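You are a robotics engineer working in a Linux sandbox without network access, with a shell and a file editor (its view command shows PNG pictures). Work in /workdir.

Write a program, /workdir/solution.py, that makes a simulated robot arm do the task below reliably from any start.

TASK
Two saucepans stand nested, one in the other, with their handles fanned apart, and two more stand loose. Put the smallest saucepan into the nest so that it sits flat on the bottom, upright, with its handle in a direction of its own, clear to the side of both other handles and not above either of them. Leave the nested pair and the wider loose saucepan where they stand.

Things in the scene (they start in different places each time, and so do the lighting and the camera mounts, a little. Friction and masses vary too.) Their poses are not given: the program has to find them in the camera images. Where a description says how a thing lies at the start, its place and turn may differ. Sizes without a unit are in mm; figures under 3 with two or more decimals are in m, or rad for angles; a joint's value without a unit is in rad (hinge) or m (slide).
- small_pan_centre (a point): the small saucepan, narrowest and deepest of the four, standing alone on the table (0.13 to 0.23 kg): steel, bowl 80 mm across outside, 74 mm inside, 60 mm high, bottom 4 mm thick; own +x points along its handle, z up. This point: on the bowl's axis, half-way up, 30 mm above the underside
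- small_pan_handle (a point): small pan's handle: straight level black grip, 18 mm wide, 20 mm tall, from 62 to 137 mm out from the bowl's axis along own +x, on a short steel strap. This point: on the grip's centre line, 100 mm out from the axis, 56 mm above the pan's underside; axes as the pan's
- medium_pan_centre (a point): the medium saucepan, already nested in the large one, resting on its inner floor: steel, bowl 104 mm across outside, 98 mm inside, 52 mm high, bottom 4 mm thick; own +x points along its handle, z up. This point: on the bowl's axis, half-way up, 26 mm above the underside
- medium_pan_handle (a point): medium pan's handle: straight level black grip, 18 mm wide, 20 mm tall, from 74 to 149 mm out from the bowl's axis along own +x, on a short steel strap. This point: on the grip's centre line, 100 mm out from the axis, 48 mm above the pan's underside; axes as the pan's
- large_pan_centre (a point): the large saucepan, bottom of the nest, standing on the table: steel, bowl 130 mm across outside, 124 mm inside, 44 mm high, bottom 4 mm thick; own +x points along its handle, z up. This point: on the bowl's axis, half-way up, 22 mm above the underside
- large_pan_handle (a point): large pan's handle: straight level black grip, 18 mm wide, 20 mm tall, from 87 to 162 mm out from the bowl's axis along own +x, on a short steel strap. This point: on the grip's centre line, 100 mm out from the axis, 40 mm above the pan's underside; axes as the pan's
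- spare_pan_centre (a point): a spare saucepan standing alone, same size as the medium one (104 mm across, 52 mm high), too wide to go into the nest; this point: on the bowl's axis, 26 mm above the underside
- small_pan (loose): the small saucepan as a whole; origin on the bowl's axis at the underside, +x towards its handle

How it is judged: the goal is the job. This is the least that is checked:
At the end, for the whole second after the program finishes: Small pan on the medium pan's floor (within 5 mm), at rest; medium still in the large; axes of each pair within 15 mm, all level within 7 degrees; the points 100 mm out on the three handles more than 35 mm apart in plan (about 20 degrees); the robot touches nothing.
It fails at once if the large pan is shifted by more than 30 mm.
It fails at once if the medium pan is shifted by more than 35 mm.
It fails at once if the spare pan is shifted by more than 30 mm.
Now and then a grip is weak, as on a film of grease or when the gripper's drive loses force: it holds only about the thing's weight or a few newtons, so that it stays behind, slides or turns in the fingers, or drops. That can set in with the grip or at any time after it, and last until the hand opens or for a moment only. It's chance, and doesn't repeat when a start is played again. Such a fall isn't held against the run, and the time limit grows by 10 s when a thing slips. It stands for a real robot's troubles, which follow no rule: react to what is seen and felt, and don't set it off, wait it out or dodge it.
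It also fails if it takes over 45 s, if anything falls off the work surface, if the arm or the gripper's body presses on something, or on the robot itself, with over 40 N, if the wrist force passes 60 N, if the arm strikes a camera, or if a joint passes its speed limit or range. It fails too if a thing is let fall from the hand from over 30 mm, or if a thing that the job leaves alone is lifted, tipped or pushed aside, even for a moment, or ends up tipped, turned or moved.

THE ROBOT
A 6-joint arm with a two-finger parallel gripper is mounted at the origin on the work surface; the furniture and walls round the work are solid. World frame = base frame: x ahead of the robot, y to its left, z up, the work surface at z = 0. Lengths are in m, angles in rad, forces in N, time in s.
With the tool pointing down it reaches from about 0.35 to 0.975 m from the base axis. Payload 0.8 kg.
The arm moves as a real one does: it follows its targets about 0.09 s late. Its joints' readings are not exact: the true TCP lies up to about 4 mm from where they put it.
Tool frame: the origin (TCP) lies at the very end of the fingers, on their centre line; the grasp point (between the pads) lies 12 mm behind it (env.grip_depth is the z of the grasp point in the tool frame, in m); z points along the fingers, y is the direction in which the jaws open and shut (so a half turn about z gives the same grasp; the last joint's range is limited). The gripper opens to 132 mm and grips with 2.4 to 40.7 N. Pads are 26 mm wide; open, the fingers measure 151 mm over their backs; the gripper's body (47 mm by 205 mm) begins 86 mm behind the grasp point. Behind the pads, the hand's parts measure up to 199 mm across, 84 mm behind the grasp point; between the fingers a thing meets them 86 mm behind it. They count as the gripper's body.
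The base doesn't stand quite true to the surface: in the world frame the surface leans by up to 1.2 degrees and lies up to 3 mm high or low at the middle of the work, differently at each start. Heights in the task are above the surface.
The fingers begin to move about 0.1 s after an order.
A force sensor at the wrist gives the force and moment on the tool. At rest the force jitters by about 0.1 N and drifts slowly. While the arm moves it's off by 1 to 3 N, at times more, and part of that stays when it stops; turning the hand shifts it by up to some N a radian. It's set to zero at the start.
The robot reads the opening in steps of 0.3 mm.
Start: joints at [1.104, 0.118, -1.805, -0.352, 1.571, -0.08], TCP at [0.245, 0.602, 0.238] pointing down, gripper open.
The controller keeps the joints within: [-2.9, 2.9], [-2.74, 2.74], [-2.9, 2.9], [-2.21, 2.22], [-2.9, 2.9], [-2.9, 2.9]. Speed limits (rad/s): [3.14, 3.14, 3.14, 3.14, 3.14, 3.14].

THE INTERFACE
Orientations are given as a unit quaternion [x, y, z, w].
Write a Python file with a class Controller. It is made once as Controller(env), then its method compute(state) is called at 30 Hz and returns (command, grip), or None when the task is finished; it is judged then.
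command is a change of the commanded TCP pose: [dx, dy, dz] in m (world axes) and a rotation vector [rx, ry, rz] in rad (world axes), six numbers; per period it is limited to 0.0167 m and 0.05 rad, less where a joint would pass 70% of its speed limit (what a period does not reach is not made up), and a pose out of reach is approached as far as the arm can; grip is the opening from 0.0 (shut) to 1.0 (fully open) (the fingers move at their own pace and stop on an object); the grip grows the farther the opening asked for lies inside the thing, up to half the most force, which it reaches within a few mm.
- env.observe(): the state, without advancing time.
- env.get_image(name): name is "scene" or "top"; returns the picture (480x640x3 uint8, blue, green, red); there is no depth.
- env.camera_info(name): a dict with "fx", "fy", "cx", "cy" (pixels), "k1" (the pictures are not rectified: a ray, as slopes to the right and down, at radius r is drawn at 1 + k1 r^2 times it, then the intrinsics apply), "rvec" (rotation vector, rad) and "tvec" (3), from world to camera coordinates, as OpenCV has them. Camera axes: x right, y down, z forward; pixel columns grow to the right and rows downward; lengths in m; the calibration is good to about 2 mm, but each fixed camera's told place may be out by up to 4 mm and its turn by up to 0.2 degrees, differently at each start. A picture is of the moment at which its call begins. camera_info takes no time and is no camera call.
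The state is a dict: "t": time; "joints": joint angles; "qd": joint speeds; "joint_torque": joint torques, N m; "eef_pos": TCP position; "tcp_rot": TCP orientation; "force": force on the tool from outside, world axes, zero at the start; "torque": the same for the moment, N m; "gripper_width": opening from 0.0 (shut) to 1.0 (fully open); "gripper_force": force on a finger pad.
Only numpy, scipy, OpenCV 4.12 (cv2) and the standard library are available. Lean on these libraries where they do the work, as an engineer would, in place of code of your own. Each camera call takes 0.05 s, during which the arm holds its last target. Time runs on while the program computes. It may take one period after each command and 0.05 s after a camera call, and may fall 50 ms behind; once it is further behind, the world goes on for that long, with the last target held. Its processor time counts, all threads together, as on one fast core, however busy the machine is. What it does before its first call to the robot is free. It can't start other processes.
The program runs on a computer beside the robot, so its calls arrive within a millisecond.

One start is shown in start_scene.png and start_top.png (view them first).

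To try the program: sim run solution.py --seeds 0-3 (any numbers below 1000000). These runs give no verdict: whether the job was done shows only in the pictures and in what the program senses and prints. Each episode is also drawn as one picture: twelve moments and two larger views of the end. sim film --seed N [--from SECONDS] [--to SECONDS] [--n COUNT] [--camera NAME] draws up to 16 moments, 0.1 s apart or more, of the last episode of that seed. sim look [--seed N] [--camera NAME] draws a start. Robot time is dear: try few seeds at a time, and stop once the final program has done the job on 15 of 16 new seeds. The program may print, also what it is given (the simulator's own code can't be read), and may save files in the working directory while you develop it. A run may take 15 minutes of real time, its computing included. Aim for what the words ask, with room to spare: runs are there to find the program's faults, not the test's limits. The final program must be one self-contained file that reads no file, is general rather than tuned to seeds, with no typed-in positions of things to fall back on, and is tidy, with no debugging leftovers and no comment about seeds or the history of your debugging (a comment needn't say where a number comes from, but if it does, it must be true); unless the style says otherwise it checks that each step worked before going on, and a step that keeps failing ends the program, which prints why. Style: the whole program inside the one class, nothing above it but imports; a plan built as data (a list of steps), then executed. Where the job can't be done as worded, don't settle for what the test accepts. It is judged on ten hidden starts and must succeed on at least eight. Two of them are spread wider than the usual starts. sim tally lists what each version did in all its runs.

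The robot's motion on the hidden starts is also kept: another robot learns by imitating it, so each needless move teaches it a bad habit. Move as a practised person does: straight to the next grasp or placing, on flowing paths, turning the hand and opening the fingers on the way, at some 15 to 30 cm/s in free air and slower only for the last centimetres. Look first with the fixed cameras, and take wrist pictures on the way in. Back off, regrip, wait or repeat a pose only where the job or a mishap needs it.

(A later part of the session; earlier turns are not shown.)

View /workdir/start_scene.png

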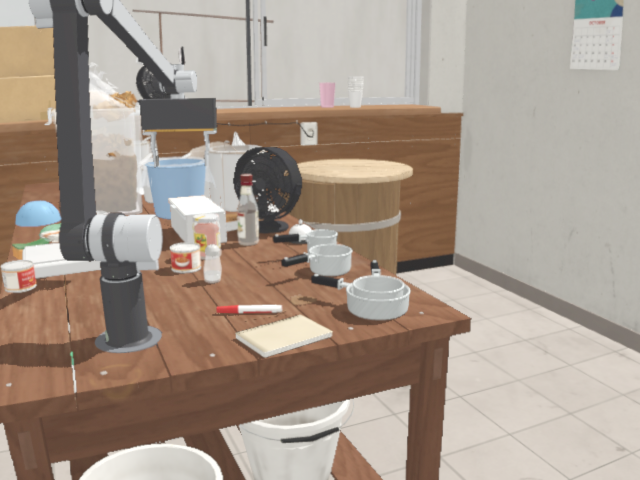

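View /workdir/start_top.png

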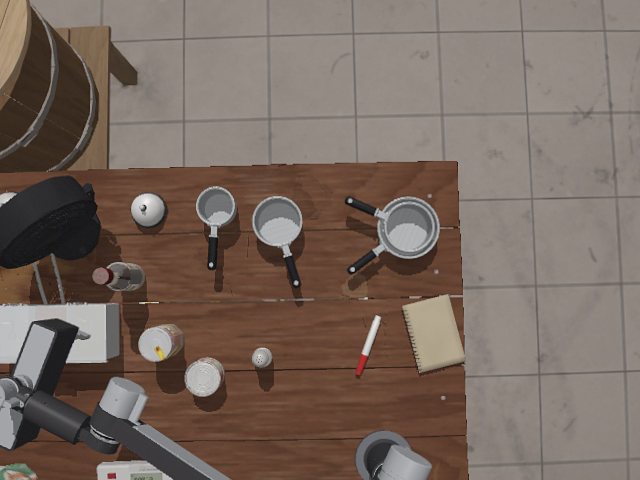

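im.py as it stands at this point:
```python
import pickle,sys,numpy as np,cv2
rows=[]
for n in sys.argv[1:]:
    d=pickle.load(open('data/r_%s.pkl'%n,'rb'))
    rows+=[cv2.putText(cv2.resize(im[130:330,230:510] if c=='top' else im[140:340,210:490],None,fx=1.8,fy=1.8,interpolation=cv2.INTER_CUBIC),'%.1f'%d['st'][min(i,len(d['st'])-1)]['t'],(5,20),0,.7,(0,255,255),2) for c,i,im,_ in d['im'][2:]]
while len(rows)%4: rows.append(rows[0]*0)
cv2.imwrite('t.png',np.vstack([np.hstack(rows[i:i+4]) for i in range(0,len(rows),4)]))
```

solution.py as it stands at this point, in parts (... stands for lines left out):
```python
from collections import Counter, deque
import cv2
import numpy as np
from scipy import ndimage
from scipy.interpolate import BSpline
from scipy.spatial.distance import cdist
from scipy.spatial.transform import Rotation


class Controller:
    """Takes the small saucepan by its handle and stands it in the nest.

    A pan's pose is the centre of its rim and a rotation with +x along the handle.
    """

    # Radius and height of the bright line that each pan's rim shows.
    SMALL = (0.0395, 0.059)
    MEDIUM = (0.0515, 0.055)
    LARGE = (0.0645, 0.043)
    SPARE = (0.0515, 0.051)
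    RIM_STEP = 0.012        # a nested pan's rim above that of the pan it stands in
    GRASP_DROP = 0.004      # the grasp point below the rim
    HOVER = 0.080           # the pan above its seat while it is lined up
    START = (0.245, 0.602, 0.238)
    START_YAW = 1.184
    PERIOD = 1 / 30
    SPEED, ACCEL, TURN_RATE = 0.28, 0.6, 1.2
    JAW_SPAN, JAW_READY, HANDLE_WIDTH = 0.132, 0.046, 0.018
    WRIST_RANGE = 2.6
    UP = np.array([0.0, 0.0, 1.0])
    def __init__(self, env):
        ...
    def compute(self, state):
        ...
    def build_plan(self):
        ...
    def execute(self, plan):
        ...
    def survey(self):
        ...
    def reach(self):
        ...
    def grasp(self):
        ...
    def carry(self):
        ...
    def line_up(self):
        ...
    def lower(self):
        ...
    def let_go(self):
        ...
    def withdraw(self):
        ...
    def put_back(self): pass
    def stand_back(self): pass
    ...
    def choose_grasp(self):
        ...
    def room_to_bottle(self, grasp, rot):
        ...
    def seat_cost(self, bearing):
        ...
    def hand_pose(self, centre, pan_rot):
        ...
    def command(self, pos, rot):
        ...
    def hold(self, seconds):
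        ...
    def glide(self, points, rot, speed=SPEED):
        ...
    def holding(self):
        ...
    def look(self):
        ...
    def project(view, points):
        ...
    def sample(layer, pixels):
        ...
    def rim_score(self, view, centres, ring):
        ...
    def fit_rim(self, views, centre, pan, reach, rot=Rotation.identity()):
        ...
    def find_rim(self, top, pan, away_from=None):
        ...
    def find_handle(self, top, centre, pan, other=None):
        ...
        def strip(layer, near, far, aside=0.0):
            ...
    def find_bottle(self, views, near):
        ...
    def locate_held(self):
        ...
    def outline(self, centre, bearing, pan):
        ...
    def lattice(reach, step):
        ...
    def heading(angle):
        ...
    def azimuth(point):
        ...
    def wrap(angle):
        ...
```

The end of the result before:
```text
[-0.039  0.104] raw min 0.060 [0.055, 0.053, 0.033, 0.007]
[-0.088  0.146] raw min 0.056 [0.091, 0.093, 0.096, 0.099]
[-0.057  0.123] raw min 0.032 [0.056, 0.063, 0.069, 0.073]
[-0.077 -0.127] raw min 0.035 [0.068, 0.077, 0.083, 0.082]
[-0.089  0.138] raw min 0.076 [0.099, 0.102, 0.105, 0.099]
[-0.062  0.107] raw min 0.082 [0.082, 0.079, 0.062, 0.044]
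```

```bash
cd /workdir; cat > solution.py <<'E'
from collections import Counter, deque

import cv2
import numpy as np
from scipy import ndimage
from scipy.interpolate import BSpline
from scipy.spatial.distance import cdist
from scipy.spatial.transform import Rotation


class Controller:
    """Takes the small saucepan by its handle and stands it in the nest.

    A pan's pose is the centre of its rim and a rotation with +x along the handle.
    Each step is a generator of commands that returns None, or what went wrong.
    """

    # Radius and height of the bright line that each pan's rim shows.
    SMALL = (0.0395, 0.059)
    MEDIUM = (0.0515, 0.055)
    LARGE = (0.0645, 0.043)
    SPARE = (0.0515, 0.051)
    RIM_STEP = 0.012                        # a nested pan's rim above that of the pan round it
    TOE = np.array([-0.040, 0.0, -0.059])   # the edge of the small pan's bottom opposite the handle
    HANDLE_WIDTH = 0.018
    GRASP_DROP = 0.004                      # the grasp point below the rim
    HOVER = 0.085                           # the pan above its seat while it is lined up
    CARRY_HEIGHT = 0.185
    CLEAR_HEIGHT = 0.238

    START, START_YAW = (0.245, 0.602, 0.238), 1.184     # the arm's commanded start pose
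    PERIOD = 1 / 30
    SPEED, CREEP, ACCEL, TURN_RATE = 0.28, 0.025, 0.6, 1.1
    JAW_SPAN, JAW_READY = 0.132, 0.046
    WRIST_RANGE, NEAREST_REACH = 2.6, 0.37
    MAX_TRIES = 3
    UP = np.array([0.0, 0.0, 1.0])
    LEVEL = Rotation.identity()

    UNSEEN = "the pans were not all found"
    WEAK = "the fingers grip too weakly"
    SLIPPED = "the pan's weight is no longer felt as it should be"
    TURNED = "the pan has moved in the fingers"
    HANGING = "the pan hangs so that it cannot be seated"
    BLOCKED = "the pan does not come down on the floor of the nest"
    BUMPED = "the hand ran into something"
    LOST = "the pan is not in the fingers"
    ASTRAY = "the pan is not where it was put"
    UNFOUND = "the small pan is not to be seen with its opening up"

    def __init__(self, env):
        cv2.setNumThreads(1)
        self.env = env
        self.state = None
        self.recent = deque(maxlen=9)
        self.pos = np.array(self.START)
        self.rot = Rotation.from_euler("xz", [np.pi, self.START_YAW])
        self.velocity = np.zeros(3)
        self.grip = 1.0
        self.camera_shift = {"top": np.zeros(3), "scene": np.zeros(3)}
        self.done = False
        self.commands = self.execute(*self.build_plan())

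    def compute(self, state):
        self.state = state
        self.recent.append(state)
        return next(self.commands, None)

    # ------------------------------------------------------------------ plan

    def build_plan(self):
        """The list of steps, and for each fault the steps that replace the rest of the list."""
        bring = [self.carry, self.line_up, self.lower, self.let_go, self.withdraw]
        job = [self.reach, self.grasp, *bring]
        search = [self.let_go, self.stand_back, self.find_again, *job]
        plan = [self.survey, *job]
        remedies = {
            self.UNSEEN: plan,
            self.WEAK: [self.let_go, self.grasp, *bring],
            self.SLIPPED: [self.inspect, *bring],
            self.TURNED: bring,
            self.BLOCKED: bring,
            self.HANGING: [self.set_down, self.let_go, self.find_at_hand, *job],
            self.BUMPED: search,
            self.LOST: search,
            self.ASTRAY: search,
            self.UNFOUND: search,
        }
        return plan, remedies

    def execute(self, plan, remedies):
        steps, faults = deque(plan), Counter()
        while not self.done:
            step = steps.popleft()
            fault = yield from step()
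            if fault:
                faults[fault] += 1
                print(f"{self.state['t']:.1f} s, {step.__name__}: {fault}")
                if faults[fault] > self.MAX_TRIES:
                    print(f"Giving up: {fault}.")
                    return
                steps = deque(remedies[fault])
        print("The small pan stands in the nest.")

    # ------------------------------------------------------------------ steps of the job

    def survey(self):
        """Find the pans, their handles, the bottle and the free parts of the table."""
        top, scene = views = self.look()
        large, large_score = self.find_rim(top, self.LARGE)
        small, small_score = self.find_rim(top, self.SMALL)
        medium, (medium_score,) = self.fit_rim([top], large + self.RIM_STEP * self.UP, self.MEDIUM, (0.012, 0.012, 0))
        spare, _ = self.find_rim(top, self.SPARE, away_from=large)
        first = self.find_handle(top, large, self.LARGE)
        second = self.find_handle(top, medium, self.MEDIUM, other=first)
        bearing = self.find_handle(top, small, self.SMALL)
        if min(large_score, medium_score, small_score) < 0.25 or None in (first, second, bearing):
            yield from self.hold(0.2)
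            return self.UNSEEN
        self.nest_handles = np.array([first, second])
        self.spare_outline = self.outline(spare, self.find_handle(top, spare, self.SPARE), self.SPARE)
        self.top_eye = -top["rot"].T @ top["tvec"]
        self.first_sight = top, self.outline(small, bearing, self.SMALL)

        # Register the cameras on the nest: they meet half-way across the scene camera's view.
        seen, _ = self.fit_rim([scene], medium, self.MEDIUM, (0.018, 0, 0.018))
        half_gap = (seen - medium) * (0.5, 0, 0)
        self.camera_shift["top"] -= half_gap
        self.camera_shift["scene"] += half_gap
        medium = self.fit_height(views, medium + half_gap, self.MEDIUM, self.MEDIUM[1])
        small = self.fit_height(views, small + half_gap, self.SMALL, self.SMALL[1] + medium[2] - self.MEDIUM[1])

        # An error of height that both pans share is mostly the camera's, not the table's.
        shared = 0.7 * np.mean([medium[2] - self.MEDIUM[1], small[2] - self.SMALL[1]]) * self.UP
        for shift in self.camera_shift.values():
            shift += shared
        self.seat = medium - shared + self.RIM_STEP * self.UP
        self.pan = small - shared, Rotation.from_euler("z", bearing)
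        self.bottle = self.find_bottle(views, small)

    def reach(self):
        """Pass over the clutter and come down astride the handle."""
        pos, rot = self.choose_grasp()
        self.grip = self.JAW_READY / self.JAW_SPAN
        above = np.r_[pos[:2], self.pos[2]]
        way = [(above + 3 * self.pos) / 4, above, pos + 0.04 * self.UP] if above[2] - pos[2] > 0.05 else []
        return (yield from self.glide([*way, pos], rot, self.force_watch(12, self.BUMPED)))

    def grasp(self):
        self.grip = 0.0
        yield from self.hold(0.13)
        self.empty_moment = np.median(self.jaw_moments()[-5:])
        self.least_load = 0.03
        for _ in range(24):
            yield from self.hold(self.PERIOD)
            if self.last("gripper_force", 2).min() > 10:
                break
        if not self.holding():
            return self.LOST
        if self.state["gripper_force"] < 10:
            return self.WEAK

    def carry(self):
        """Lift the pan and swing it over the nest, feeling for a slip."""
        pos, rot = self.hand_pose(self.seat + self.HOVER * self.UP, self.seat_rot)
        distance = np.linalg.norm((pos - self.pos)[:2])
        height = max(min(self.CARRY_HEIGHT, pos[2] + 0.2 * distance), pos[2], self.pos[2])
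        clear = np.r_[self.pos[:2], height]
        way = [(2 * self.pos + clear) / 3, clear] if height - self.pos[2] > 0.01 else []
        return (yield from self.glide([*way, np.r_[pos[:2], height], pos], rot, self.slip_watch()))

    def line_up(self):
        """Measure the pan in the hand against the nest, which takes out the errors of arm and cameras."""
        before = self.hand_on_pan[1]
        fault = yield from self.inspect(settle=0.1)
        if fault is None and (self.hand_on_pan[1] * before.inv()).magnitude() > np.radians(5):
            return self.TURNED
        return fault

    def lower(self):
        """Go down into the nest until its floor takes the pan's weight."""
        pos, rot = self.hand_pose(self.seat, self.seat_rot)
        free = np.median(self.last("force")[:, 2])

        def seated():
            return self.state["eef_pos"][2] - pos[2] < 0.012

        def touched():
            gap = self.state["eef_pos"][2] - pos[2]
            return not self.holding() or self.last("force", 2)[:, 2].min() - free > (1.5 if gap < 0.004 else 4.5)

        way = [pos + height * self.UP for height in (self.HOVER - 0.008, 0.055, -0.012)]
        yield from self.glide(way, rot, touched, speed=0.13, slow_end=0.017)
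        if not self.holding():
            return self.LOST
        if not seated():
            return self.BLOCKED

    def let_go(self):
        self.grip = self.JAW_READY / self.JAW_SPAN
        for _ in range(20):
            if self.state["gripper_width"] > 0.6 * self.grip:
                break
            yield from self.hold(self.PERIOD)

    def withdraw(self):
        """Rise clear of the handle and see that the rim lies level, as deep as it should."""
        yield from self.glide([self.pos + 0.06 * self.UP], self.rot)
        centre, scores = self.fit_rim(self.look(), self.seat, self.SMALL, (0.012, 0.012, 0.012))
        self.done = scores.sum() > 0.45 and self.is_seated(centre, self.seat_rot)
        if not self.done:
            return self.ASTRAY

    # ------------------------------------------------------------------ steps after a mishap

    def inspect(self, settle=0.3):
        """See how the pan lies in the fingers and whether it can be seated from this grip."""
        yield from self.hold(settle)
        if not self.holding():
            return self.LOST
        load = self.load()
        turn = self.locate_held()
        if turn is None or self.state["gripper_force"] < 10:
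            return self.HANGING
        if turn > np.radians(5) and load < 0.05:
            return self.HANGING
        self.least_load = min(self.least_load, load - 0.05)
        pos, rot = self.hand_pose(self.seat, self.seat_rot)
        back = rot.apply(-self.UP)
        lean, wrist = np.degrees(np.arccos(min(back[2], 1))), pos + 0.28 * back
        if lean > 35 or (lean > 7 and np.hypot(*wrist[:2]) < self.NEAREST_REACH - 0.03):
            return self.HANGING

    def set_down(self):
        """Stand a drooping pan on its toe on a free patch of table and roll it down onto its bottom."""
        pan_rot = self.rot * self.hand_on_pan[1].inv()
        bearing = self.azimuth(pan_rot.apply([0, 1, 0])) - np.pi / 2
        droop = -(Rotation.from_euler("z", -bearing) * pan_rot).as_rotvec()[1]
        spoke = self.pivot - self.TOE
        toe = self.pos + self.rot.apply(self.env.grip_depth * self.UP) - pan_rot.apply(spoke)
        floor = np.clip(self.pan[0][2] - self.SMALL[1], -0.008, 0.008)
        grounded = toe[2] < floor + 0.015 and droop < np.radians(45)
        if grounded:
            place, turn = toe - self.TOE[0] * self.heading(bearing), 0.0
        else:
            place, turn = self.choose_patch(bearing)
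        flat = Rotation.from_euler("z", bearing + turn)
        hand = Rotation.from_euler("z", turn) * self.rot
        self.pan = np.r_[place[:2], floor + self.SMALL[1]], flat
        toe = self.pan[0] + flat.apply(self.TOE)

        # A pan that has swung past its balance is first tipped back by the wrist.
        start = min(droop, np.arctan2(spoke[0], spoke[2]))
        tipped = Rotation.from_rotvec(flat.apply([0, min(droop - start, 0.6), 0])) * hand
        arc = toe + flat.apply(Rotation.from_euler("y", np.linspace(-start, 0, 7)).apply(spoke))
        arc -= hand.apply(self.env.grip_depth * self.UP)
        if not grounded:
            height = max(self.pos[2], np.linalg.norm(spoke) + 0.065)
            way = [np.r_[self.pos[:2], height], np.r_[arc[0, :2], height], arc[0] + 0.015 * self.UP]
            rise = [(self.pos + 2 * way[0]) / 3, way[0], (4 * way[0] + way[1]) / 5]
            if (yield from self.glide(rise + way[1:], tipped, lambda: not self.holding(), speed=0.2)):
                return self.LOST
        free = np.median(self.last("force")[:, 2])

        def pressing():
            return self.last("force", 2)[:, 2].min() - free

        def ease():
            """Slacken a firm grip so that the handle turns between the pads."""
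            if pressing() > 4 and self.grip == 0:
                self.grip = self.state["gripper_width"] - 0.0005 / self.JAW_SPAN
            return pressing() > 25 or not self.holding()

        if not grounded:
            yield from self.glide([arc[0] - 0.005 * self.UP], tipped, lambda: pressing() > 2, speed=0.04)
        yield from self.glide([*arc[1:-1], arc[-1] - 0.002 * self.UP], hand, ease, speed=0.08)

    def find_at_hand(self):
        """Find the pan that stands between the open fingers."""
        yield from self.hold(0.2)
        centre, scores = self.fit_rim(self.look(), self.pan[0], self.SMALL, (0.024, 0.024, 0.012))
        out, aside, _ = self.pan[1].inv().apply(self.pos - centre)
        if scores.sum() < 0.55 or abs(aside) > 0.012:
            return self.ASTRAY
        self.pan = centre + self.pan[1].apply([0, aside / 2, 0]), self.pan[1]

    def stand_back(self):
        """Rise and swing the arm out of the top camera's view of the place it has left."""
        here = self.azimuth(self.pos)
        swing = 0.6 if here < self.azimuth(self.top_eye) + 0.1 else -0.6
        away = 0.45 * self.heading(here + swing) + self.CLEAR_HEIGHT * self.UP
        yaw = self.azimuth(self.rot.apply([0, 1, 0])) + np.pi / 2
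        way = [np.r_[self.pos[:2], height] for height in ((self.pos[2] + self.CLEAR_HEIGHT) / 2, self.CLEAR_HEIGHT)]
        yield from self.glide([*way, away], Rotation.from_euler("xz", [np.pi, yaw + swing]))

    def find_again(self):
        """Find the small pan wherever it has come to rest, standing or leaning on something."""
        yield from self.hold(0.1)
        top, _ = views = self.look()
        nest, scores = self.fit_rim(views, self.seat - self.RIM_STEP * self.UP, self.MEDIUM, (0.018, 0.018, 0))
        if scores[0] > 0.25:
            self.seat = nest + self.RIM_STEP * self.UP
        guess, _ = max((self.find_rim(top, self.SMALL, lean) for lean in self.leans(0.8, 0.27)), key=lambda fit: fit[1])
        centre, lean, _ = self.fit_lean(views, guess + 0.02 * self.UP, self.leans(0.8, 0.2), (0.009, 0.009, 0.04))
        centre, lean, score = self.fit_lean(views, centre, [self.LEVEL, *self.leans(0.15, 0.05) * lean], (0.003,) * 3)
        bearing = self.find_handle(top, centre, self.SMALL, lean)
        if score < 0.55 or bearing is None:
            return self.UNFOUND
        self.pan = centre, lean * Rotation.from_euler("z", bearing)
        self.done = self.is_seated(*self.pan)

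    # ------------------------------------------------------------------ choices

    def choose_grasp(self):
        """Choose the grip and the handle's final direction together, for the least turning of the hand."""
        centre, pan_rot = self.pan
        bearing, pitch, _ = pan_rot.as_euler("ZYX")
        grips = [(np.array([out, 0, -self.GRASP_DROP]), Rotation.from_euler("xy", [np.pi, lean - pitch]))
                 for lean in (0, 0.25, -0.25, 0.5, -0.5) for out in (0.082, 0.100)]
        self.pivot, grip = max(grips, key=lambda g: self.room_to_bottle(centre + pan_rot.apply(g[0]), pan_rot * g[1]))
        offset = self.pivot - grip.apply(self.env.grip_depth * self.UP)
        pos = centre + pan_rot.apply(offset)

        turns = np.radians(np.arange(-170, 171, 5))
        places = self.seat + self.pivot[0] * self.heading(bearing + turns)
        seat_costs = abs(turns) + [self.seat_cost(bearing + turn) for turn in turns]
        options = []
        for hand in (grip, grip * Rotation.from_euler("z", np.pi)):
            swing = (pan_rot * hand * self.rot.inv()).as_euler("ZYX")[0]
            wrist = np.maximum(abs(self.wrist_at(pos, swing)), abs(self.wrist_at(places, swing + turns)))
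            costs = seat_costs + 0.7 * abs(swing) + 100 * (abs(swing) > 2.6) + 1000 * (wrist > self.WRIST_RANGE)
            options.append((costs.min(), hand, turns[costs.argmin()]))
        _, hand, turn = min(options, key=lambda option: option[0])
        self.hand_on_pan = offset, hand
        self.seat_rot = Rotation.from_euler("z", bearing + turn)
        return pos, pan_rot * hand

    def room_to_bottle(self, grasp, rot):
        """Distance from the gripper's body to the bottle's neck, up to what is enough."""
        neck = (self.bottle[:, None] - np.outer(np.linspace(-0.01, 0.07, 5), self.UP)).reshape(-1, 3)
        local = (neck - grasp) @ rot.as_matrix() + 0.126 * self.UP
        return np.linalg.norm((abs(local) - (0.024, 0.103, 0.042)).clip(0), axis=1).min(initial=0.022)

    def seat_cost(self, bearing):
        """Penalty on a final handle direction that is short of room, reach or a view from above."""
        out, side = self.heading(bearing), self.heading(bearing + np.pi / 2)
        hand = self.seat + self.pivot[0] * out
        apart = abs(self.wrap(bearing - self.nest_handles)).min()
        parts = np.array([hand + 0.025 * side, hand - 0.025 * side, self.seat + 0.11 * out, self.seat + 0.135 * out])
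        room = cdist(parts[:, :2], self.spare_outline[:, :2]).min()
        sight_line = self.seat + 0.23 * (self.top_eye - self.seat)
        forearm = np.outer(np.linspace(0.5, 1, 40), hand)
        view = np.linalg.norm((forearm - sight_line)[:, :2], axis=1).min()
        shortfalls = [1.2 - apart, 0.8 - apart, 0.035 - room, self.NEAREST_REACH - np.hypot(*hand[:2]), 0.04 - view]
        return np.clip(shortfalls, 0, None) @ (3, 50, 500, 500, 120)

    def choose_patch(self, bearing):
        """A near place on bare wood for the pan, and the turn that makes it fit there."""
        top, vacated = self.first_sight
        step = 0.004
        table = self.work_area(0.03, step)
        warmth = self.sample(cv2.medianBlur(top["warmth"], 5), self.project(top, table))
        points = table.reshape(-1, 3)
        to_pan = cdist(points[:, :2], vacated[:, :2]).min(1).reshape(warmth.shape)
        wood, steel = np.percentile(warmth[to_pan < 0.06], 70), np.median(warmth[to_pan < step])
        room = step * ndimage.distance_transform_edt((warmth > 0.4 * wood + 0.6 * steel) | (to_pan < 0.015))
        options = []
        for turn in np.radians(np.arange(-90, 91, 15)):
            out = self.heading(bearing + turn)
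            margin = np.min([ndimage.shift(room, -along * out[:2] / step, order=0) - radius
                             for along, radius in ((-0.055, 0.045), (0, 0.045), (0.08, 0.035), (0.13, 0.015))], 0)
            hands = points + self.pivot[0] * out
            barred = ((np.minimum(np.hypot(*hands.T[:2]), np.hypot(*(points - 0.04 * out).T[:2])) < self.NEAREST_REACH)
                      | (abs(self.wrist_at(hands, turn)) > self.WRIST_RANGE)
                      | (cdist(hands[:, :2], self.bottle[:, :2]).min(1, initial=1) < 0.14))
            costs = (np.linalg.norm((points - self.pos)[:, :2], axis=1) + 0.1 * abs(turn)
                     + 20 * (0.025 - margin.ravel()).clip(0) + 10 * barred)
            options.append((costs.min(), points[costs.argmin()], turn))
        return min(options, key=lambda option: option[0])[1:]

    def is_seated(self, centre, rot):
        bearing, pitch, roll = rot.as_euler("ZYX")
        error = centre - self.seat
        return (np.hypot(*error[:2]) < 0.013 and abs(error[2]) < 0.0045 and np.hypot(pitch, roll) < 0.09
                and abs(self.wrap(bearing - self.nest_handles)).min() > 0.6)

    def hand_pose(self, centre, pan_rot):
        offset, rot = self.hand_on_pan
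        return centre + pan_rot.apply(offset), pan_rot * rot

    def wrist_at(self, pos, turn):
        """The last joint's angle once the hand has gone to pos and turned about the vertical."""
        return self.state["joints"][5] + self.azimuth(pos) - self.azimuth(self.pos) - turn

    # ------------------------------------------------------------------ motion

    def command(self, pos, rot):
        change = np.r_[pos - self.pos, (rot * self.rot.inv()).as_rotvec()]
        self.pos, self.rot, self.velocity = pos, rot, change[:3] / self.PERIOD
        return change, self.grip

    def hold(self, seconds):
        for _ in range(round(seconds / self.PERIOD)):
            yield self.command(self.pos, self.rot)

    def glide(self, way, rot, watch=lambda: None, speed=SPEED, slow_end=0.0):
        """Follow a spline with the given control points; brake and return what watch reports, if anything."""
        points = np.vstack([self.pos, *way])
        degree = min(2, len(points) - 1)
        knots = np.pad(np.linspace(0, 1, len(points) - degree + 1), degree, "edge")
        path = BSpline(knots, points, degree)(np.linspace(0, 1, 201))
        steps = np.diff(path, axis=0)
        lengths = np.linalg.norm(steps, axis=1) + 1e-7
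        travelled = np.r_[0, np.cumsum(lengths)]

        # The hand turns while it travels sideways, not while it rises or sinks.
        sideways = np.r_[0, np.cumsum(np.linalg.norm(steps[:, :2], axis=1) + 1e-7)]
        share = (1 - np.cos(np.pi * sideways / sideways[-1])) / 2
        start, turn = self.rot, (rot * self.rot.inv()).as_rotvec()

        # Limits on the squared speed from bends and turning, then from speeding up and slowing down.
        bend = np.linalg.norm(np.gradient(steps / lengths[:, None], axis=0), axis=1) / lengths
        twist = np.linalg.norm(turn) * np.diff(share) / lengths
        cruise = np.where(travelled[-1] - travelled[:-1] < slow_end, self.CREEP, speed)
        limit = 1 / np.max([bend / self.ACCEL, (twist / self.TURN_RATE) ** 2, cruise ** -2], 0)
        limit, gain = np.r_[0, limit[1:], 0], 2 * self.ACCEL * travelled
        speeding = gain + np.minimum.accumulate(limit - gain)
        slowing = np.minimum.accumulate((limit + gain)[::-1])[::-1] - gain
        pace = np.sqrt(np.minimum(speeding, slowing).clip(1e-10))
        times = np.r_[0, np.cumsum(2 * lengths / (pace[1:] + pace[:-1]))]

        ticks = np.arange(0, times[-1] / self.PERIOD + 3) * self.PERIOD
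        track = np.column_stack([np.interp(ticks, times, column) for column in (*path.T, share)])
        for row in ndimage.uniform_filter1d(track, 5, axis=0, mode="nearest"):
            yield self.command(row[:3], Rotation.from_rotvec(row[3] * turn) * start)
            event = watch()
            if event:
                yield from self.brake()
                return event

    def brake(self):
        """Stop quickly, taking back the part of a descent that the arm has not yet made."""
        lag = np.clip(self.state["eef_pos"][2] - self.pos[2] - 0.002, 0, 0.04) * (self.velocity[2] < 0)
        drift = np.r_[self.velocity[:2], max(self.velocity[2], 0)] * self.PERIOD
        count = 1 + int(np.linalg.norm(drift) / 0.002 + lag / 0.01)
        for left in np.linspace(1, 0, count + 1)[1:]:
            yield self.command(self.pos + left * drift + lag / count * self.UP, self.rot)

    # ------------------------------------------------------------------ touch

    def last(self, key, count=9):
        return np.array([state[key] for state in self.recent])[-count:]

    def holding(self):
        return abs(self.state["gripper_width"] * self.JAW_SPAN - self.HANDLE_WIDTH) < 0.007

    def jaw_moments(self):
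        return Rotation.from_quat(self.last("tcp_rot")).inv().apply(self.last("torque"))[:, 1]

    def load(self):
        """The moment of the pan's weight about the jaws' axis, less that of the hand's inertia."""
        acceleration = 2 * np.polyfit(self.last("t") - self.state["t"], self.last("eef_pos"), 2)[0]
        moment = self.jaw_moments().mean() - self.empty_moment + 0.05 * self.rot.inv().apply(acceleration)[0]
        return -moment * self.hand_on_pan[1].apply([0, 1, 0])[1]

    def force_watch(self, limit, fault):
        rest = np.median(self.last("force"), 0)
        return lambda: fault if np.linalg.norm(self.last("force", 2) - rest, axis=1).min() > limit else None

    def slip_watch(self):
        airborne = self.hand_pose(*self.pan)[0][2] + 0.012
        light = deque([False] * 3, maxlen=3)
        knocked = self.force_watch(10, self.SLIPPED)

        def watch():
            if not self.holding():
                return self.LOST
            if self.state["eef_pos"][2] < airborne:
                return None
            light.append(self.load() < self.least_load or self.state["gripper_force"] < 10)
            return self.SLIPPED if all(light) else knocked()

        return watch

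    # ------------------------------------------------------------------ vision

    def look(self):
        """The top and the scene view: calibration and layers of log brightness and colour."""
        views = []
        for name, contrast in (("top", 0.3), ("scene", 0.1)):
            blue, green, red = cv2.split(cv2.log(self.env.get_image(name).astype(np.float32) + 20))
            info = self.env.camera_info(name)
            steel = (blue + green) / 2
            views.append(dict(info, rot=Rotation.from_rotvec(info["rvec"]).as_matrix(), shift=self.camera_shift[name],
                              contrast=contrast, steel=steel, wood=2 * red - steel, warmth=red - green,
                              crimson=red + blue - 2 * green))
        return views

    @staticmethod
    def project(view, points):
        x, y, z = np.moveaxis((points + view["shift"]) @ view["rot"].T + view["tvec"], -1, 0)
        scale = (1 + view["k1"] * (x * x + y * y) / (z * z)) / z
        return np.stack([view["fx"] * x * scale + view["cx"], view["fy"] * y * scale + view["cy"]], -1, dtype="float32")

    @staticmethod
    def sample(layer, pixels):
        return cv2.remap(layer, pixels, None, cv2.INTER_LINEAR, borderMode=cv2.BORDER_REPLICATE)

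    def rim_score(self, view, centres, ring):
        """For each centre, the share of the ring that shows as a thin bright line."""
        middle = centres[len(centres) // 2]
        oval = self.project(view, middle + ring) - self.project(view, middle)
        along = np.roll(oval, 1, 0) - np.roll(oval, -1, 0)
        across = along[:, ::-1] * np.float32([2, -2]) / (np.linalg.norm(along, axis=1, keepdims=True) + 1e-6)
        pixels = self.project(view, centres)[:, None] + oval
        on, left, right = (self.sample(view["steel"], pixels + side * across) for side in (0, 1, -1))
        return np.tanh((on - np.maximum(left, right)) / view["contrast"]).clip(-0.2).mean(1)

    def fit_rim(self, views, centre, pan, reach, rot=LEVEL):
        """The best centre for a rim within reach of a guess, and its score in each view."""
        ring = rot.apply(pan[0] * self.heading(np.radians(np.arange(0, 360, 7.5))))
        for step in (0.003, 0.001):
            centres = centre + self.lattice(reach, step).reshape(-1, 3)
            scores = np.array([self.rim_score(view, centres, ring) for view in views])
            best = scores.sum(0).argmax()
            centre, reach = centres[best], np.minimum(reach, 0.002)
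        return centre, scores[:, best]

    def fit_height(self, views, centre, pan, likely):
        """A rim's centre from both views; at the likely height if the scene camera cannot make it out."""
        fitted, scores = self.fit_rim(views, centre, pan, (0.006, 0.006, 0.018))
        if scores[1] < 0.2:
            fitted, _ = self.fit_rim(views[:1], np.r_[centre[:2], likely], pan, (0.006, 0.006, 0))
        return fitted

    def fit_lean(self, views, guess, leans, reach):
        """The small pan's best centre, lean and score; level wins a near tie."""
        fits = []
        for lean in leans:
            centre, scores = self.fit_rim(views, guess, self.SMALL, reach, lean)
            fits.append((centre, lean, scores.sum() + 0.1 * (lean.magnitude() == 0)))
        return max(fits, key=lambda fit: fit[2])

    def find_rim(self, top, pan, lean=LEVEL, away_from=None):
        """Search the work area for a rim of this size; returns its centre and score."""
        radius, height = pan
        step = 0.002
        plane = self.work_area(height, step)
        plan = self.sample(top["steel"], self.project(top, plane))
        lines = cv2.morphologyEx(plan, cv2.MORPH_TOPHAT, cv2.getStructuringElement(cv2.MORPH_ELLIPSE, (5, 5)))
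        patch = self.lattice((radius + 0.01,) * 2, step) @ np.linalg.inv(lean.as_matrix()[:2, :2]).T
        off = (np.linalg.norm(patch, axis=-1) - radius) / step
        kernel = sum(weight * np.exp(-(off - at) ** 2 / 1.5) for at, weight in ((0, 1), (3, -0.6), (-3, -0.4)))
        votes = cv2.filter2D(np.tanh(lines / 0.2), -1, kernel)
        peaks = votes == cv2.dilate(votes, np.ones((15, 15)))
        guesses = plane[peaks][np.argsort(-votes[peaks])]
        if away_from is not None:
            guesses = guesses[np.linalg.norm(guesses - away_from, axis=1) > 0.08]
        fits = [self.fit_rim([top], guess, pan, (0.003, 0.003, 0), lean) for guess in guesses[:5]]
        centre, (score,) = max(fits, key=lambda fit: fit[1][0])
        return centre, score

    def find_handle(self, top, centre, pan, lean=LEVEL, other=None):
        """The bearing of a black bar between a bright strap and a bright rivet, or None."""
        bearings = np.radians(np.arange(360.0))
        out, side = (lean.apply(self.heading(bearings + turn))[:, None] for turn in (0, np.pi / 2))

        def strip(layer, near, far, aside=0.0):
            points = centre + out * (pan[0] + np.linspace(near, far, 12))[:, None] + aside * side
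            return self.sample(top[layer], self.project(top, points))

        bar = np.maximum(strip("wood", 0.03, 0.08, 0.005), strip("wood", 0.03, 0.08, -0.005))
        edges = np.mean([np.tanh((strip("wood", 0.03, 0.08, aside) - bar) / 0.8) for aside in (0.012, -0.012)], (0, 2))
        strap, rivet = strip("steel", 0.004, 0.018).mean(1), strip("steel", 0.083, 0.097).max(1)
        ends = np.tanh((np.minimum(strap, rivet) - strip("steel", 0.03, 0.08).mean(1)) / 0.4)
        score = ndimage.gaussian_filter1d(edges.clip(0) * ends.clip(0), 1, mode="wrap")
        if other is not None:
            score[abs(self.wrap(bearings - other)) < 0.25] = 0
        return bearings[score.argmax()] if score.max() > 0.15 else None

    def find_bottle(self, views, near):
        """Points high enough to meet the gripper's body at which both views see the bottle's crimson cap."""
        points = (*near[:2], 0.19) + self.lattice((0.2, 0.3, 0.024), 0.006)
        points = points.reshape(len(points), -1, 3)
        layers = [cv2.blur(view["crimson"], (3, 3)) - np.median(view["crimson"][::8, ::8]) for view in views]
        score = np.minimum(*(self.sample(layer, self.project(view, points)) for layer, view in zip(layers, views)))
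        return points[score > 0.22]

    def locate_held(self):
        """Update the pan's pose in the hand. Returns how far it has turned there, or None if it is not seen."""
        pos, hand = np.array(self.state["eef_pos"]), Rotation.from_quat(self.state["tcp_rot"])
        views = self.look()
        grasp = pos + hand.apply(self.env.grip_depth * self.UP)
        expected = hand * self.hand_on_pan[1].inv()

        def attempt(degrees, slide=0.0):
            rot = expected * Rotation.from_euler("y", -degrees, degrees=True)
            guess = grasp - rot.apply(self.pivot + (slide, 0, 0))
            centre, scores = self.fit_rim(views, guess, self.SMALL, (0.015, 0.015, 0.012), rot)
            return scores.sum() + 0.1 * (degrees == 0), degrees, centre, rot

        def best(fits):
            return max(fits, key=lambda fit: fit[0])

        fit = best(attempt(degrees) for degrees in (-3, 0, 3, 6))
        if fit[0] < 0.75 or fit[1] not in (0, 3):
            fit = best([fit, *(attempt(degrees) for degrees in range(-18, 109, 6)),
                        *(attempt(degrees, 0.027) for degrees in range(30, 97, 6))])
            slide = fit[3].inv().apply(grasp - fit[2])[0] - self.pivot[0]
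            fit = best([fit, attempt(fit[1] - 2, slide), attempt(fit[1] + 2, slide)])
        score, degrees, centre, rot = fit
        seen = score > 0.45
        if not seen:
            # Out of sight under the hand, it hangs with its toe below the fingers.
            spoke = self.pivot - self.TOE
            rot = expected * Rotation.from_euler("y", -expected.as_euler("ZYX")[1] - np.arctan2(spoke[0], spoke[2]))
            centre = grasp - rot.apply(self.pivot)
        self.pivot = rot.inv().apply(grasp - centre)
        self.hand_on_pan = rot.inv().apply(pos - centre), rot.inv() * hand
        return np.radians(degrees) if seen else None

    # ------------------------------------------------------------------ geometry

    def outline(self, centre, bearing, pan):
        """Points that cover a pan in plan."""
        bowl = self.lattice((pan[0], pan[0], 0), 0.008).reshape(-1, 3)
        parts = [bowl[np.linalg.norm(bowl, axis=1) < pan[0]], pan[0] * self.heading(np.arange(0, 2 * np.pi, 0.2))]
        if bearing is not None:
            parts.append(np.outer(pan[0] + np.linspace(0, 0.1, 11), self.heading(bearing)))
        return centre + np.vstack(parts)

    def work_area(self, height, step):
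        """A level grid over the space in front of the robot."""
        return (0.5, 0.15, height) + self.lattice((0.32, 0.52, 0), step)[:, :, 0]

    def leans(self, most, step):
        vectors = self.lattice((most, most, 0), step).reshape(-1, 3)
        return Rotation.from_rotvec(vectors[np.linalg.norm(vectors, axis=1) < most + step / 2])

    @staticmethod
    def lattice(reach, step):
        axes = [step * np.arange(-round(half / step), round(half / step) + 1) for half in reach]
        return np.stack(np.meshgrid(*axes, indexing="ij"), -1)

    @staticmethod
    def heading(angle):
        return np.stack([np.cos(angle), np.sin(angle), np.zeros_like(angle)], -1)

    @staticmethod
    def azimuth(point):
        return np.arctan2(point[..., 1], point[..., 0])

    @staticmethod
    def wrap(angle):
        return (angle + np.pi) % (2 * np.pi) - np.pi
E
cat >> wrap.txt <<'E'
    def choose_grasp(s):
        r = super().choose_grasp(); np.set_printoptions(precision=3, suppress=True); s._loads = []
        print(' grasp t=%.1f pan' % s.state['t'], s.pan[0], s.pan[1].as_euler('ZYX', degrees=True).round(), 'seat', s.seat, round(s.seat_rot.as_euler('ZYX', degrees=True)[0]), 'others', np.degrees(s.wrap(s.nest_handles)), 'out', s.pivot[0], 'lean', np.degrees(np.arccos(min(1, -r[1].apply(s.UP)[2]))).round(), 'bottle', len(s.bottle))
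        return r
    def load(s):
        l = super().load(); s._loads.append(l); return l
    def locate_held(s):
        r = super().locate_held()
        print(' held t=%.1f' % s.state['t'], r and round(np.degrees(r)), s.pivot, 'load now/min/med', np.array([s._loads[-1], min(s._loads), np.median(s._loads)])); return r
    def fit_rim(s, *a):
        r = super().fit_rim(*a); s._sc = r[1]; return r
    def is_seated(s, c, rot):
        print(' seated? t=%.1f' % s.state['t'], (c - s.seat) * 1e3, s._sc); return super().is_seated(c, rot)
    def choose_patch(s, b):
        r = super().choose_patch(b); print(' patch', r); return r
E
cat solution.py wrap.txt > dev.py; sim run dev.py --seeds 24-31 | grep -v drawn
```

```text
seed 24: ran (9.62 s, 0.08 s of it while the program computed)
  peaks (forces smoothed over 0.04 s; joint_speed as a share of its limit): {'wrist_N': 3.53, 'joint_speed': 0.52}
  printed:
    /workdir/data/r_6218964976.pkl
     grasp t=0.0 pan [0.521 0.242 0.06 ] [68.  0.  0.] seat [ 0.455 -0.091  0.062] 128 others [-10. -87.] out 0.082 lean 0.0 bottle 27
     held t=6.0 0.0 [ 0.08   0.001 -0.002] load now/min/med [0.163 0.14  0.168]
     seated? t=8.2 [ 1. -1.  1.] [0.6   0.936]
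    The small pan stands in the nest.
seed 25: ran (9.55 s, 0.08 s of it while the program computed)
  peaks (forces smoothed over 0.04 s; joint_speed as a share of its limit): {'wrist_N': 3.08, 'joint_speed': 0.31}
  printed:
    /workdir/data/r_6218964939.pkl
     grasp t=0.0 pan [0.362 0.364 0.06 ] [50.  0.  0.] seat [ 0.503 -0.049  0.066] -25 others [110.  46.] out 0.082 lean 0.0 bottle 37
     held t=5.9 0.0 [ 0.082  0.001 -0.   ] load now/min/med [0.122 0.083 0.108]
     seated? t=8.2 [3. 0. 0.] [0.759 0.677]
    The small pan stands in the nest.
seed 26: ran (9.31 s, 0.07 s of it while the program computed)
  peaks (forces smoothed over 0.04 s; joint_speed as a share of its limit): {'wrist_N': 3.67, 'joint_speed': 0.36}
  printed:
    /workdir/data/r_6218966108.pkl
     grasp t=0.0 pan [0.537 0.201 0.057] [66.  0.  0.] seat [ 0.53  -0.027  0.067] 81 others [ -82. -157.] out 0.082 lean 0.0 bottle 0
     held t=5.6 0.0 [ 0.08  -0.006 -0.002] load now/min/med [0.104 0.037 0.125]
     seated? t=7.9 [ 3. -1.  0.] [0.455 0.759]
    The small pan stands in the nest.
seed 27: ran (9.46 s, 0.23 s of it while the program computed)
  peaks (forces smoothed over 0.04 s; joint_speed as a share of its limit): {'wrist_N': 2.91, 'joint_speed': 0.42}
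  printed:
    /workdir/data/r_6218966770.pkl
     grasp t=0.0 pan [0.357 0.229 0.06 ] [-3.  0.  0.] seat [0.544 0.063 0.068] -13 others [-140.  147.] out 0.082 lean 0.0 bottle 19
     held t=5.7 0.0 [0.084 0.    0.   ] load now/min/med [0.135 0.092 0.131]
     seated? t=8.1 [ 2. -1. -1.] [0.118 0.461]
    The small pan stands in the nest.
seed 28: ran (9.86 s, 0.23 s of it while the program computed)
  peaks (forces smoothed over 0.04 s; joint_speed as a share of its limit): {'wrist_N': 4.63, 'joint_speed': 0.3}
  printed:
    /workdir/data/r_6230139788.pkl
     grasp t=0.0 pan [0.528 0.246 0.06 ] [-10.   0.   0.] seat [ 0.556 -0.053  0.067] -10 others [130.  69.] out 0.082 lean 0.0 bottle 35
     held t=6.1 0.0 [ 0.083 -0.005  0.   ] load now/min/med [0.174 0.129 0.168]
     seated? t=8.5 [ 1.  0. -1.] [0.105 0.352]
    The small pan stands in the nest.
seed 29: ran (9.92 s, 0.09 s of it while the program computed)
  peaks (forces smoothed over 0.04 s; joint_speed as a share of its limit): {'wrist_N': 3.31, 'joint_speed': 0.33}
  printed:
    /workdir/data/r_6230458196.pkl
     grasp t=0.0 pan [0.53  0.154 0.058] [-74.   0.   0.] seat [ 0.479 -0.103  0.071] -74 others [99. 29.] out 0.082 lean 0.0 bottle 0
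     held t=6.3 0.0 [ 0.085 -0.002 -0.002] load now/min/med [0.136 0.065 0.13 ]
     seated? t=8.5 [ 3.  0. -1.] [0.417 0.461]
    The small pan stands in the nest.
seed 30: ran (8.97 s, 0.1 s of it while the program computed)
  peaks (forces smoothed over 0.04 s; joint_speed as a share of its limit): {'wrist_N': 3.81, 'joint_speed': 0.3}
  printed:
    /workdir/data/r_6230889625.pkl
     grasp t=0.0 pan [0.397 0.238 0.057] [58.  0.  0.] seat [0.53  0.014 0.069] 58 others [ -39. -114.] out 0.082 lean 0.0 bottle 42
     held t=5.4 0.0 [ 0.081 -0.001 -0.003] load now/min/med [0.092 0.074 0.1  ]
     seated? t=7.6 [ 1. -1.  1.] [0.482 0.489]
    The small pan stands in the nest.
seed 31: ran (9.5 s, 0.1 s of it while the program computed)
  peaks (forces smoothed over 0.04 s; joint_speed as a share of its limit): {'wrist_N': 3.18, 'joint_speed': 0.5}
  printed:
    /workdir/data/r_6237108765.pkl
     grasp t=0.0 pan [0.538 0.291 0.062] [-95.   0.   0.] seat [0.519 0.01  0.067] -50 others [-120.  166.] out 0.082 lean 0.0 bottle 37
     held t=5.9 0.0 [ 0.084 -0.002 -0.001] load now/min/med [0.153 0.063 0.14 ]
     seated? t=8.1 [ 1. -2.  0.] [0.645 0.464]
    The small pan stands in the nest.
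8 run
```

```bash
cd /workdir; python3 im.py 6218966770 6230139788 6230458196 6230889625 6218966108
```

View /workdir/t.png

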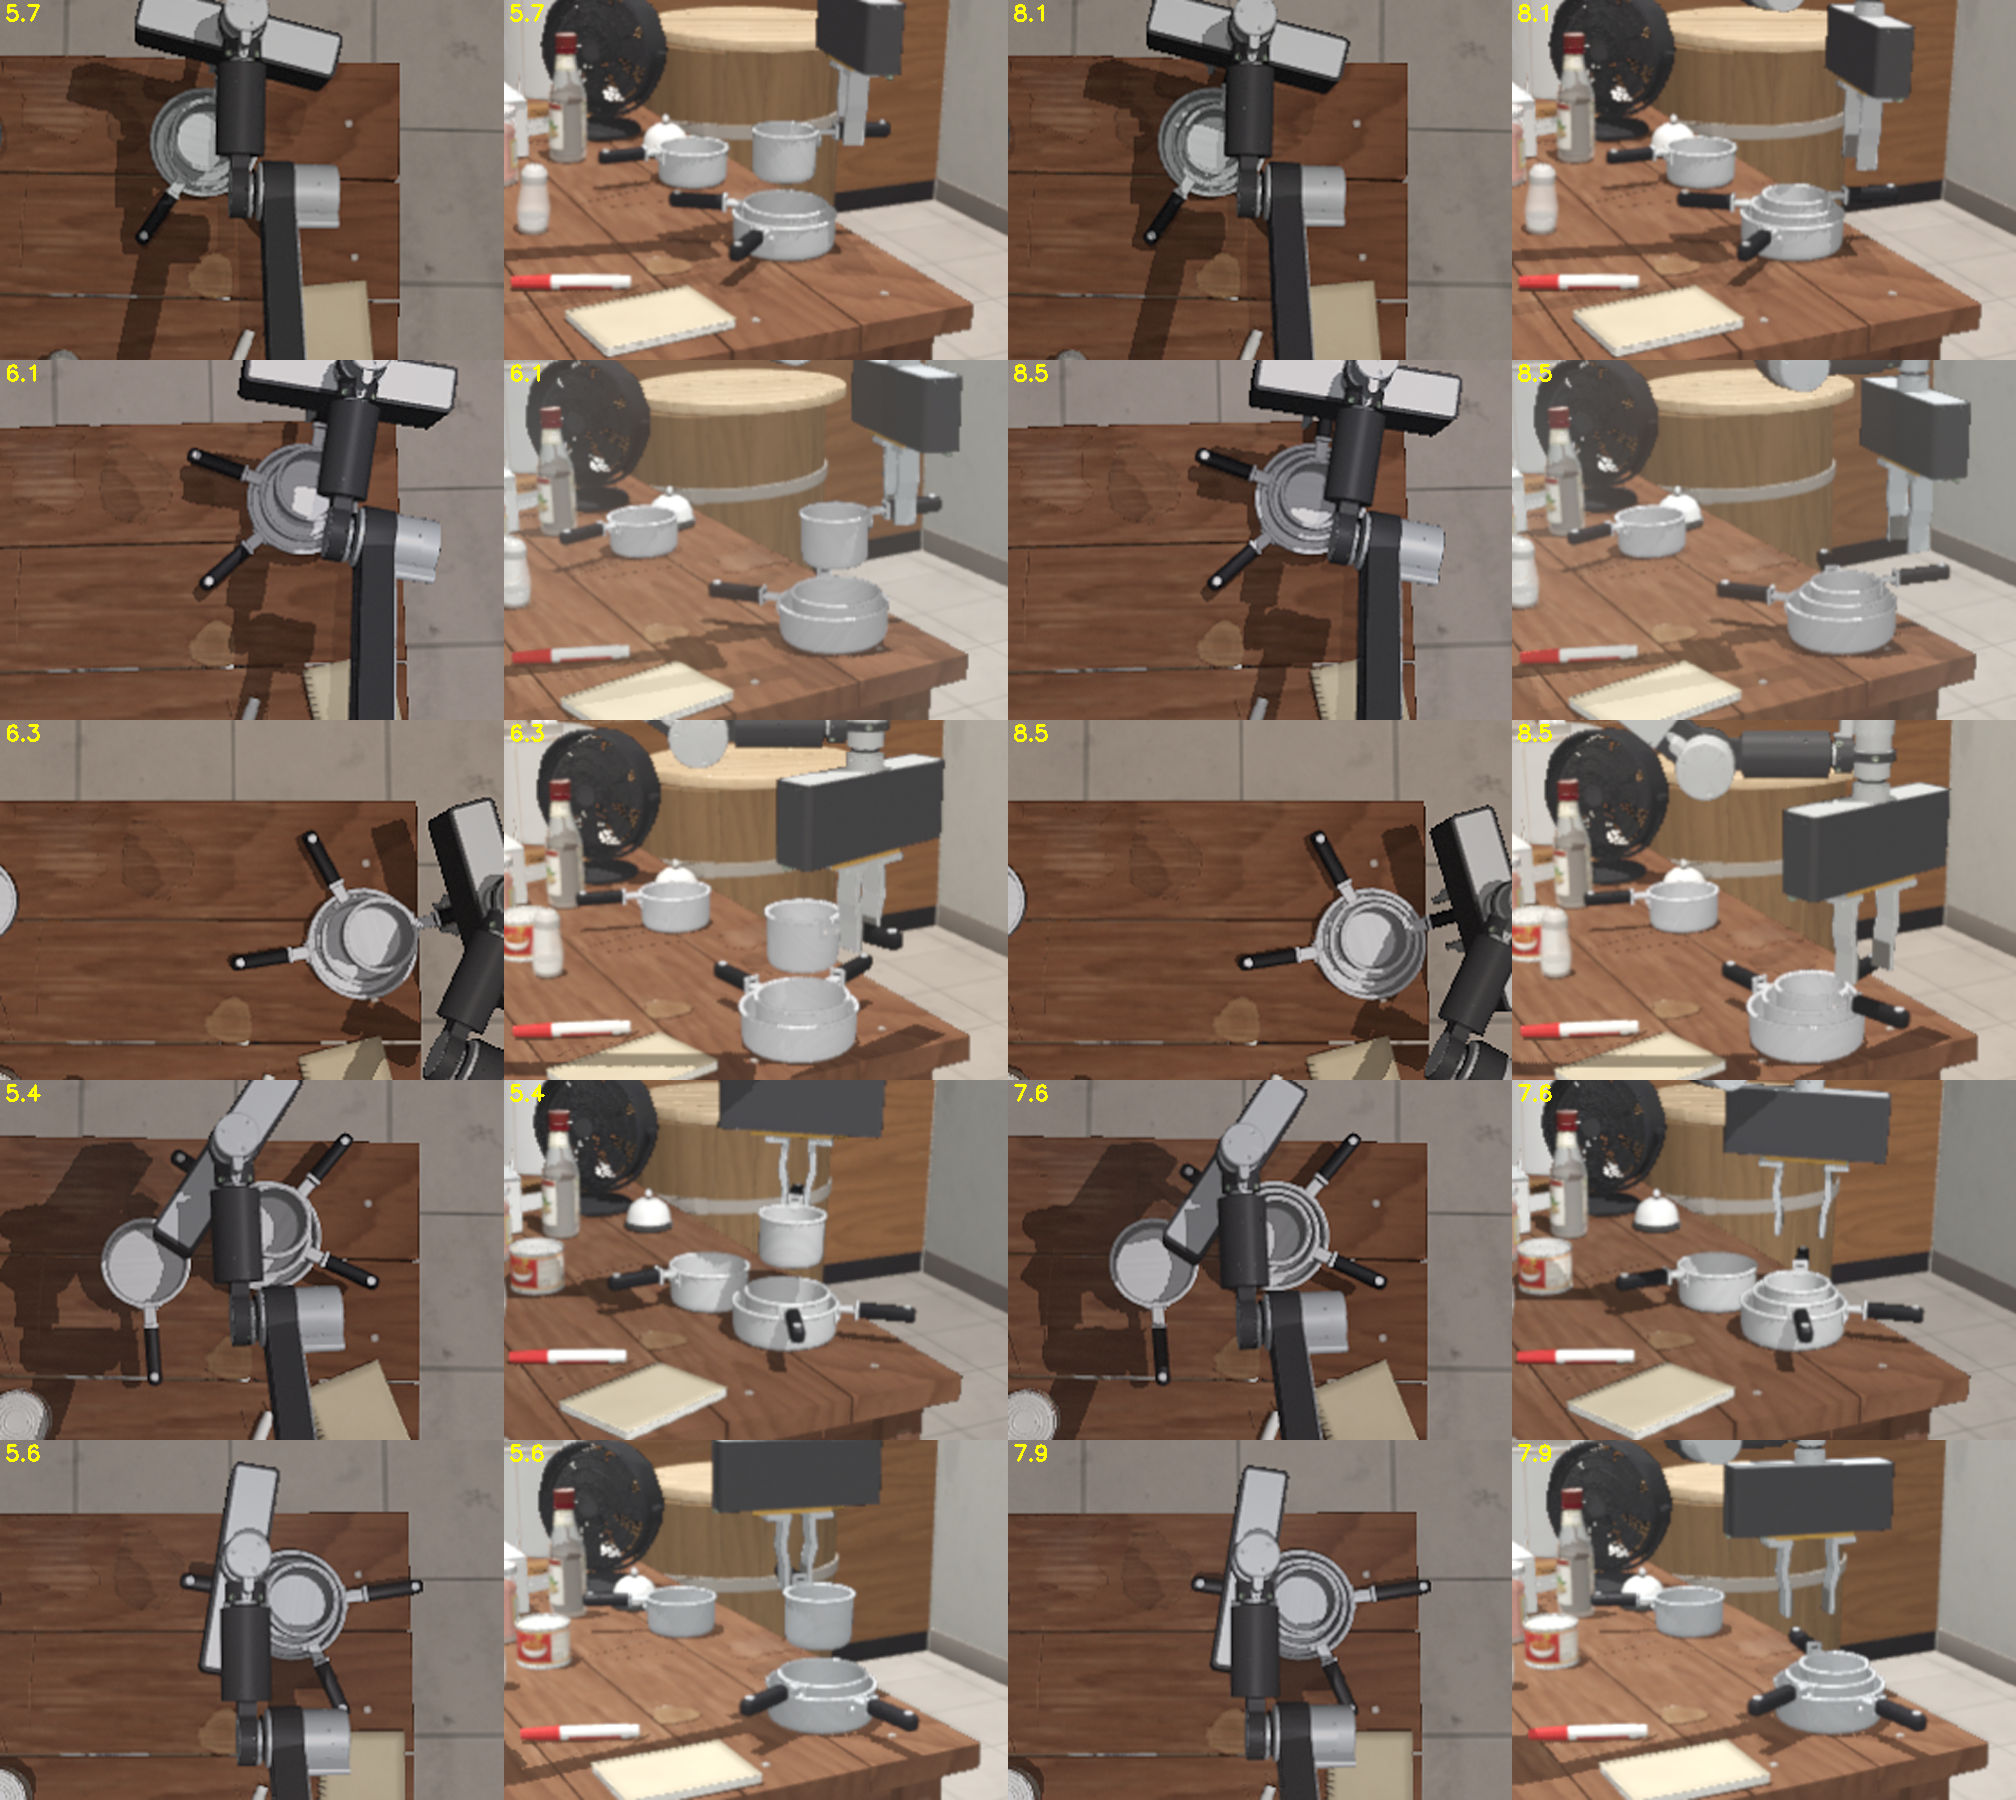

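```bash
cd /workdir; python3 - <<'E'
s=open('solution.py').read()
s=s.replace('''        sight_line = self.seat + 0.23 * (self.top_eye - self.seat)
''','''        # The far half of the rim shows best; the forearm passes about a quarter of the way up to the camera.
        far_half = self.seat + 0.025 * self.heading(self.azimuth(self.seat - self.top_eye))
        sight_line = far_half + 0.23 * (self.top_eye - far_half)
''')
open('solution.py','w').write(s)
E
cat > slip.txt <<'E'


_Dev = Controller
class Controller(_Dev):
    _t0 = None; _over = False
    def compute(s, st):
        T, D, GAP, HIDE = @ARGS@
        if s._t0 is None and st['gripper_force'] > 10: s._t0 = st['t']
        on = s._t0 is not None and not s._over and T <= st['t'] - s._t0 < T + D
        if HIDE and s._t0 is not None and not s._over and st['gripper_force'] > .5: st = dict(st, real=st['gripper_force'], gripper_force=20.)
        r = super().compute(st)
        if r and s._t0 is not None and r[1] > .25: s._over = True
        if r and on and not s._over: r = (r[0], max(r[1], GAP / 132))
        return r
E
cat > sl.sh <<'E'
# usage: sl.sh seed "T,D,GAP,HIDE"
(cat solution.py wrap.txt; sed "s/@ARGS@/$2/" slip.txt) > slip_$1.py; echo "== $2"; sim run slip_$1.py --seeds $1 | grep -v '^1 run'
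E
bash sl.sh 32 "0,99,17.9,1"; bash sl.sh 34 "1.2,99,17.9,1"; bash sl.sh 35 "1.0,0.2,17.9,1"
```

```text
== 0,99,17.9,1
seed 32: ran (25.3 s, 1.4 s of it while the program computed)
  peaks (forces smoothed over 0.04 s; joint_speed as a share of its limit): {'wrist_N': 4.26, 'joint_speed': 0.57}
  printed:
    /workdir/data/r_6344798456.pkl
     grasp t=0.0 pan [0.462 0.414 0.058] [-3.  0.  0.] seat [0.479 0.005 0.067] 92 others [ 24. -42.] out 0.082 lean 0.0 bottle 44
    4.0 s, carry: the pan's weight is no longer felt as it should be
     held t=4.2 None [ 0.082 -0.    -0.004] load now/min/med [0.034 0.001 0.037]
    4.2 s, inspect: the pan hangs so that it cannot be seated
     patch (array([0.488, 0.41 , 0.03 ]), np.float64(0.0))
     grasp t=9.6 pan [0.487 0.414 0.059] [-3.  0.  0.] seat [0.479 0.005 0.067] 92 others [ 24. -42.] out 0.082 lean 0.0 bottle 44
    10.9 s, carry: the pan's weight is no longer felt as it should be
    11.2 s, inspect: the pan is not in the fingers
     seated? t=14.3 [  7.5  416.    -8.75] [0.542 0.293]
     grasp t=14.3 pan [0.487 0.421 0.058] [-4.  0.  0.] seat [0.479 0.005 0.067] 96 others [ 24. -42.] out 0.082 lean 0.0 bottle 44
     held t=21.6 0.0 [ 0.077  0.001 -0.003] load now/min/med [0.116 0.057 0.104]
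     seated? t=23.9 [ 1. -2.  0.] [0.566 0.892]
    The small pan stands in the nest.
seed 32 drawn, picture: /workdir/pics/film_21_32.png
== 1.2,99,17.9,1
seed 34: ran (16.71 s, 1.14 s of it while the program computed)
  peaks (forces smoothed over 0.04 s; joint_speed as a share of its limit): {'wrist_N': 3.52, 'joint_speed': 0.44}
  printed:
    /workdir/data/r_6396071559.pkl
     grasp t=0.0 pan [0.348 0.368 0.06 ] [-7.  0.  0.] seat [0.506 0.059 0.066] -27 others [-151.  148.] out 0.082 lean 0.0 bottle 21
    3.8 s, carry: the pan is not in the fingers
     seated? t=6.5 [-161.5  300.    -6. ] [0.724 0.272]
     grasp t=6.5 pan [0.344 0.359 0.06 ] [-10.   0.   0.] seat [0.506 0.059 0.066] -25 others [-151.  148.] out 0.082 lean 0.0 bottle 21
     held t=13.0 0.0 [ 0.08   0.005 -0.001] load now/min/med [0.126 0.081 0.132]
     seated? t=15.3 [1. 1. 0.] [0.277 0.57 ]
    The small pan stands in the nest.
seed 34 drawn, picture: /workdir/pics/film_22_34.png
== 1.0,0.2,17.9,1
seed 35: ran (10.32 s, 0.22 s of it while the program computed)
  peaks (forces smoothed over 0.04 s; joint_speed as a share of its limit): {'wrist_N': 3.58, 'joint_speed': 0.43}
  printed:
    /workdir/data/r_6428104676.pkl
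     grasp t=0.0 pan [0.404 0.219 0.06 ] [86.  0.  0.] seat [ 0.549 -0.08   0.065] 76 others [ -66. -128.] out 0.082 lean 0.0 bottle 2
     held t=5.6 24 [ 0.097 -0.008 -0.008] load now/min/med [0.106 0.033 0.118]
    5.6 s, line_up: the pan has moved in the fingers
     held t=6.5 3 [ 0.081 -0.    -0.001] load now/min/med [0.498 0.033 0.121]
     seated? t=8.9 [ 3. -3.  0.] [0.496 0.83 ]
    The small pan stands in the nest.
seed 35 drawn, picture: /workdir/pics/film_23_35.png
```

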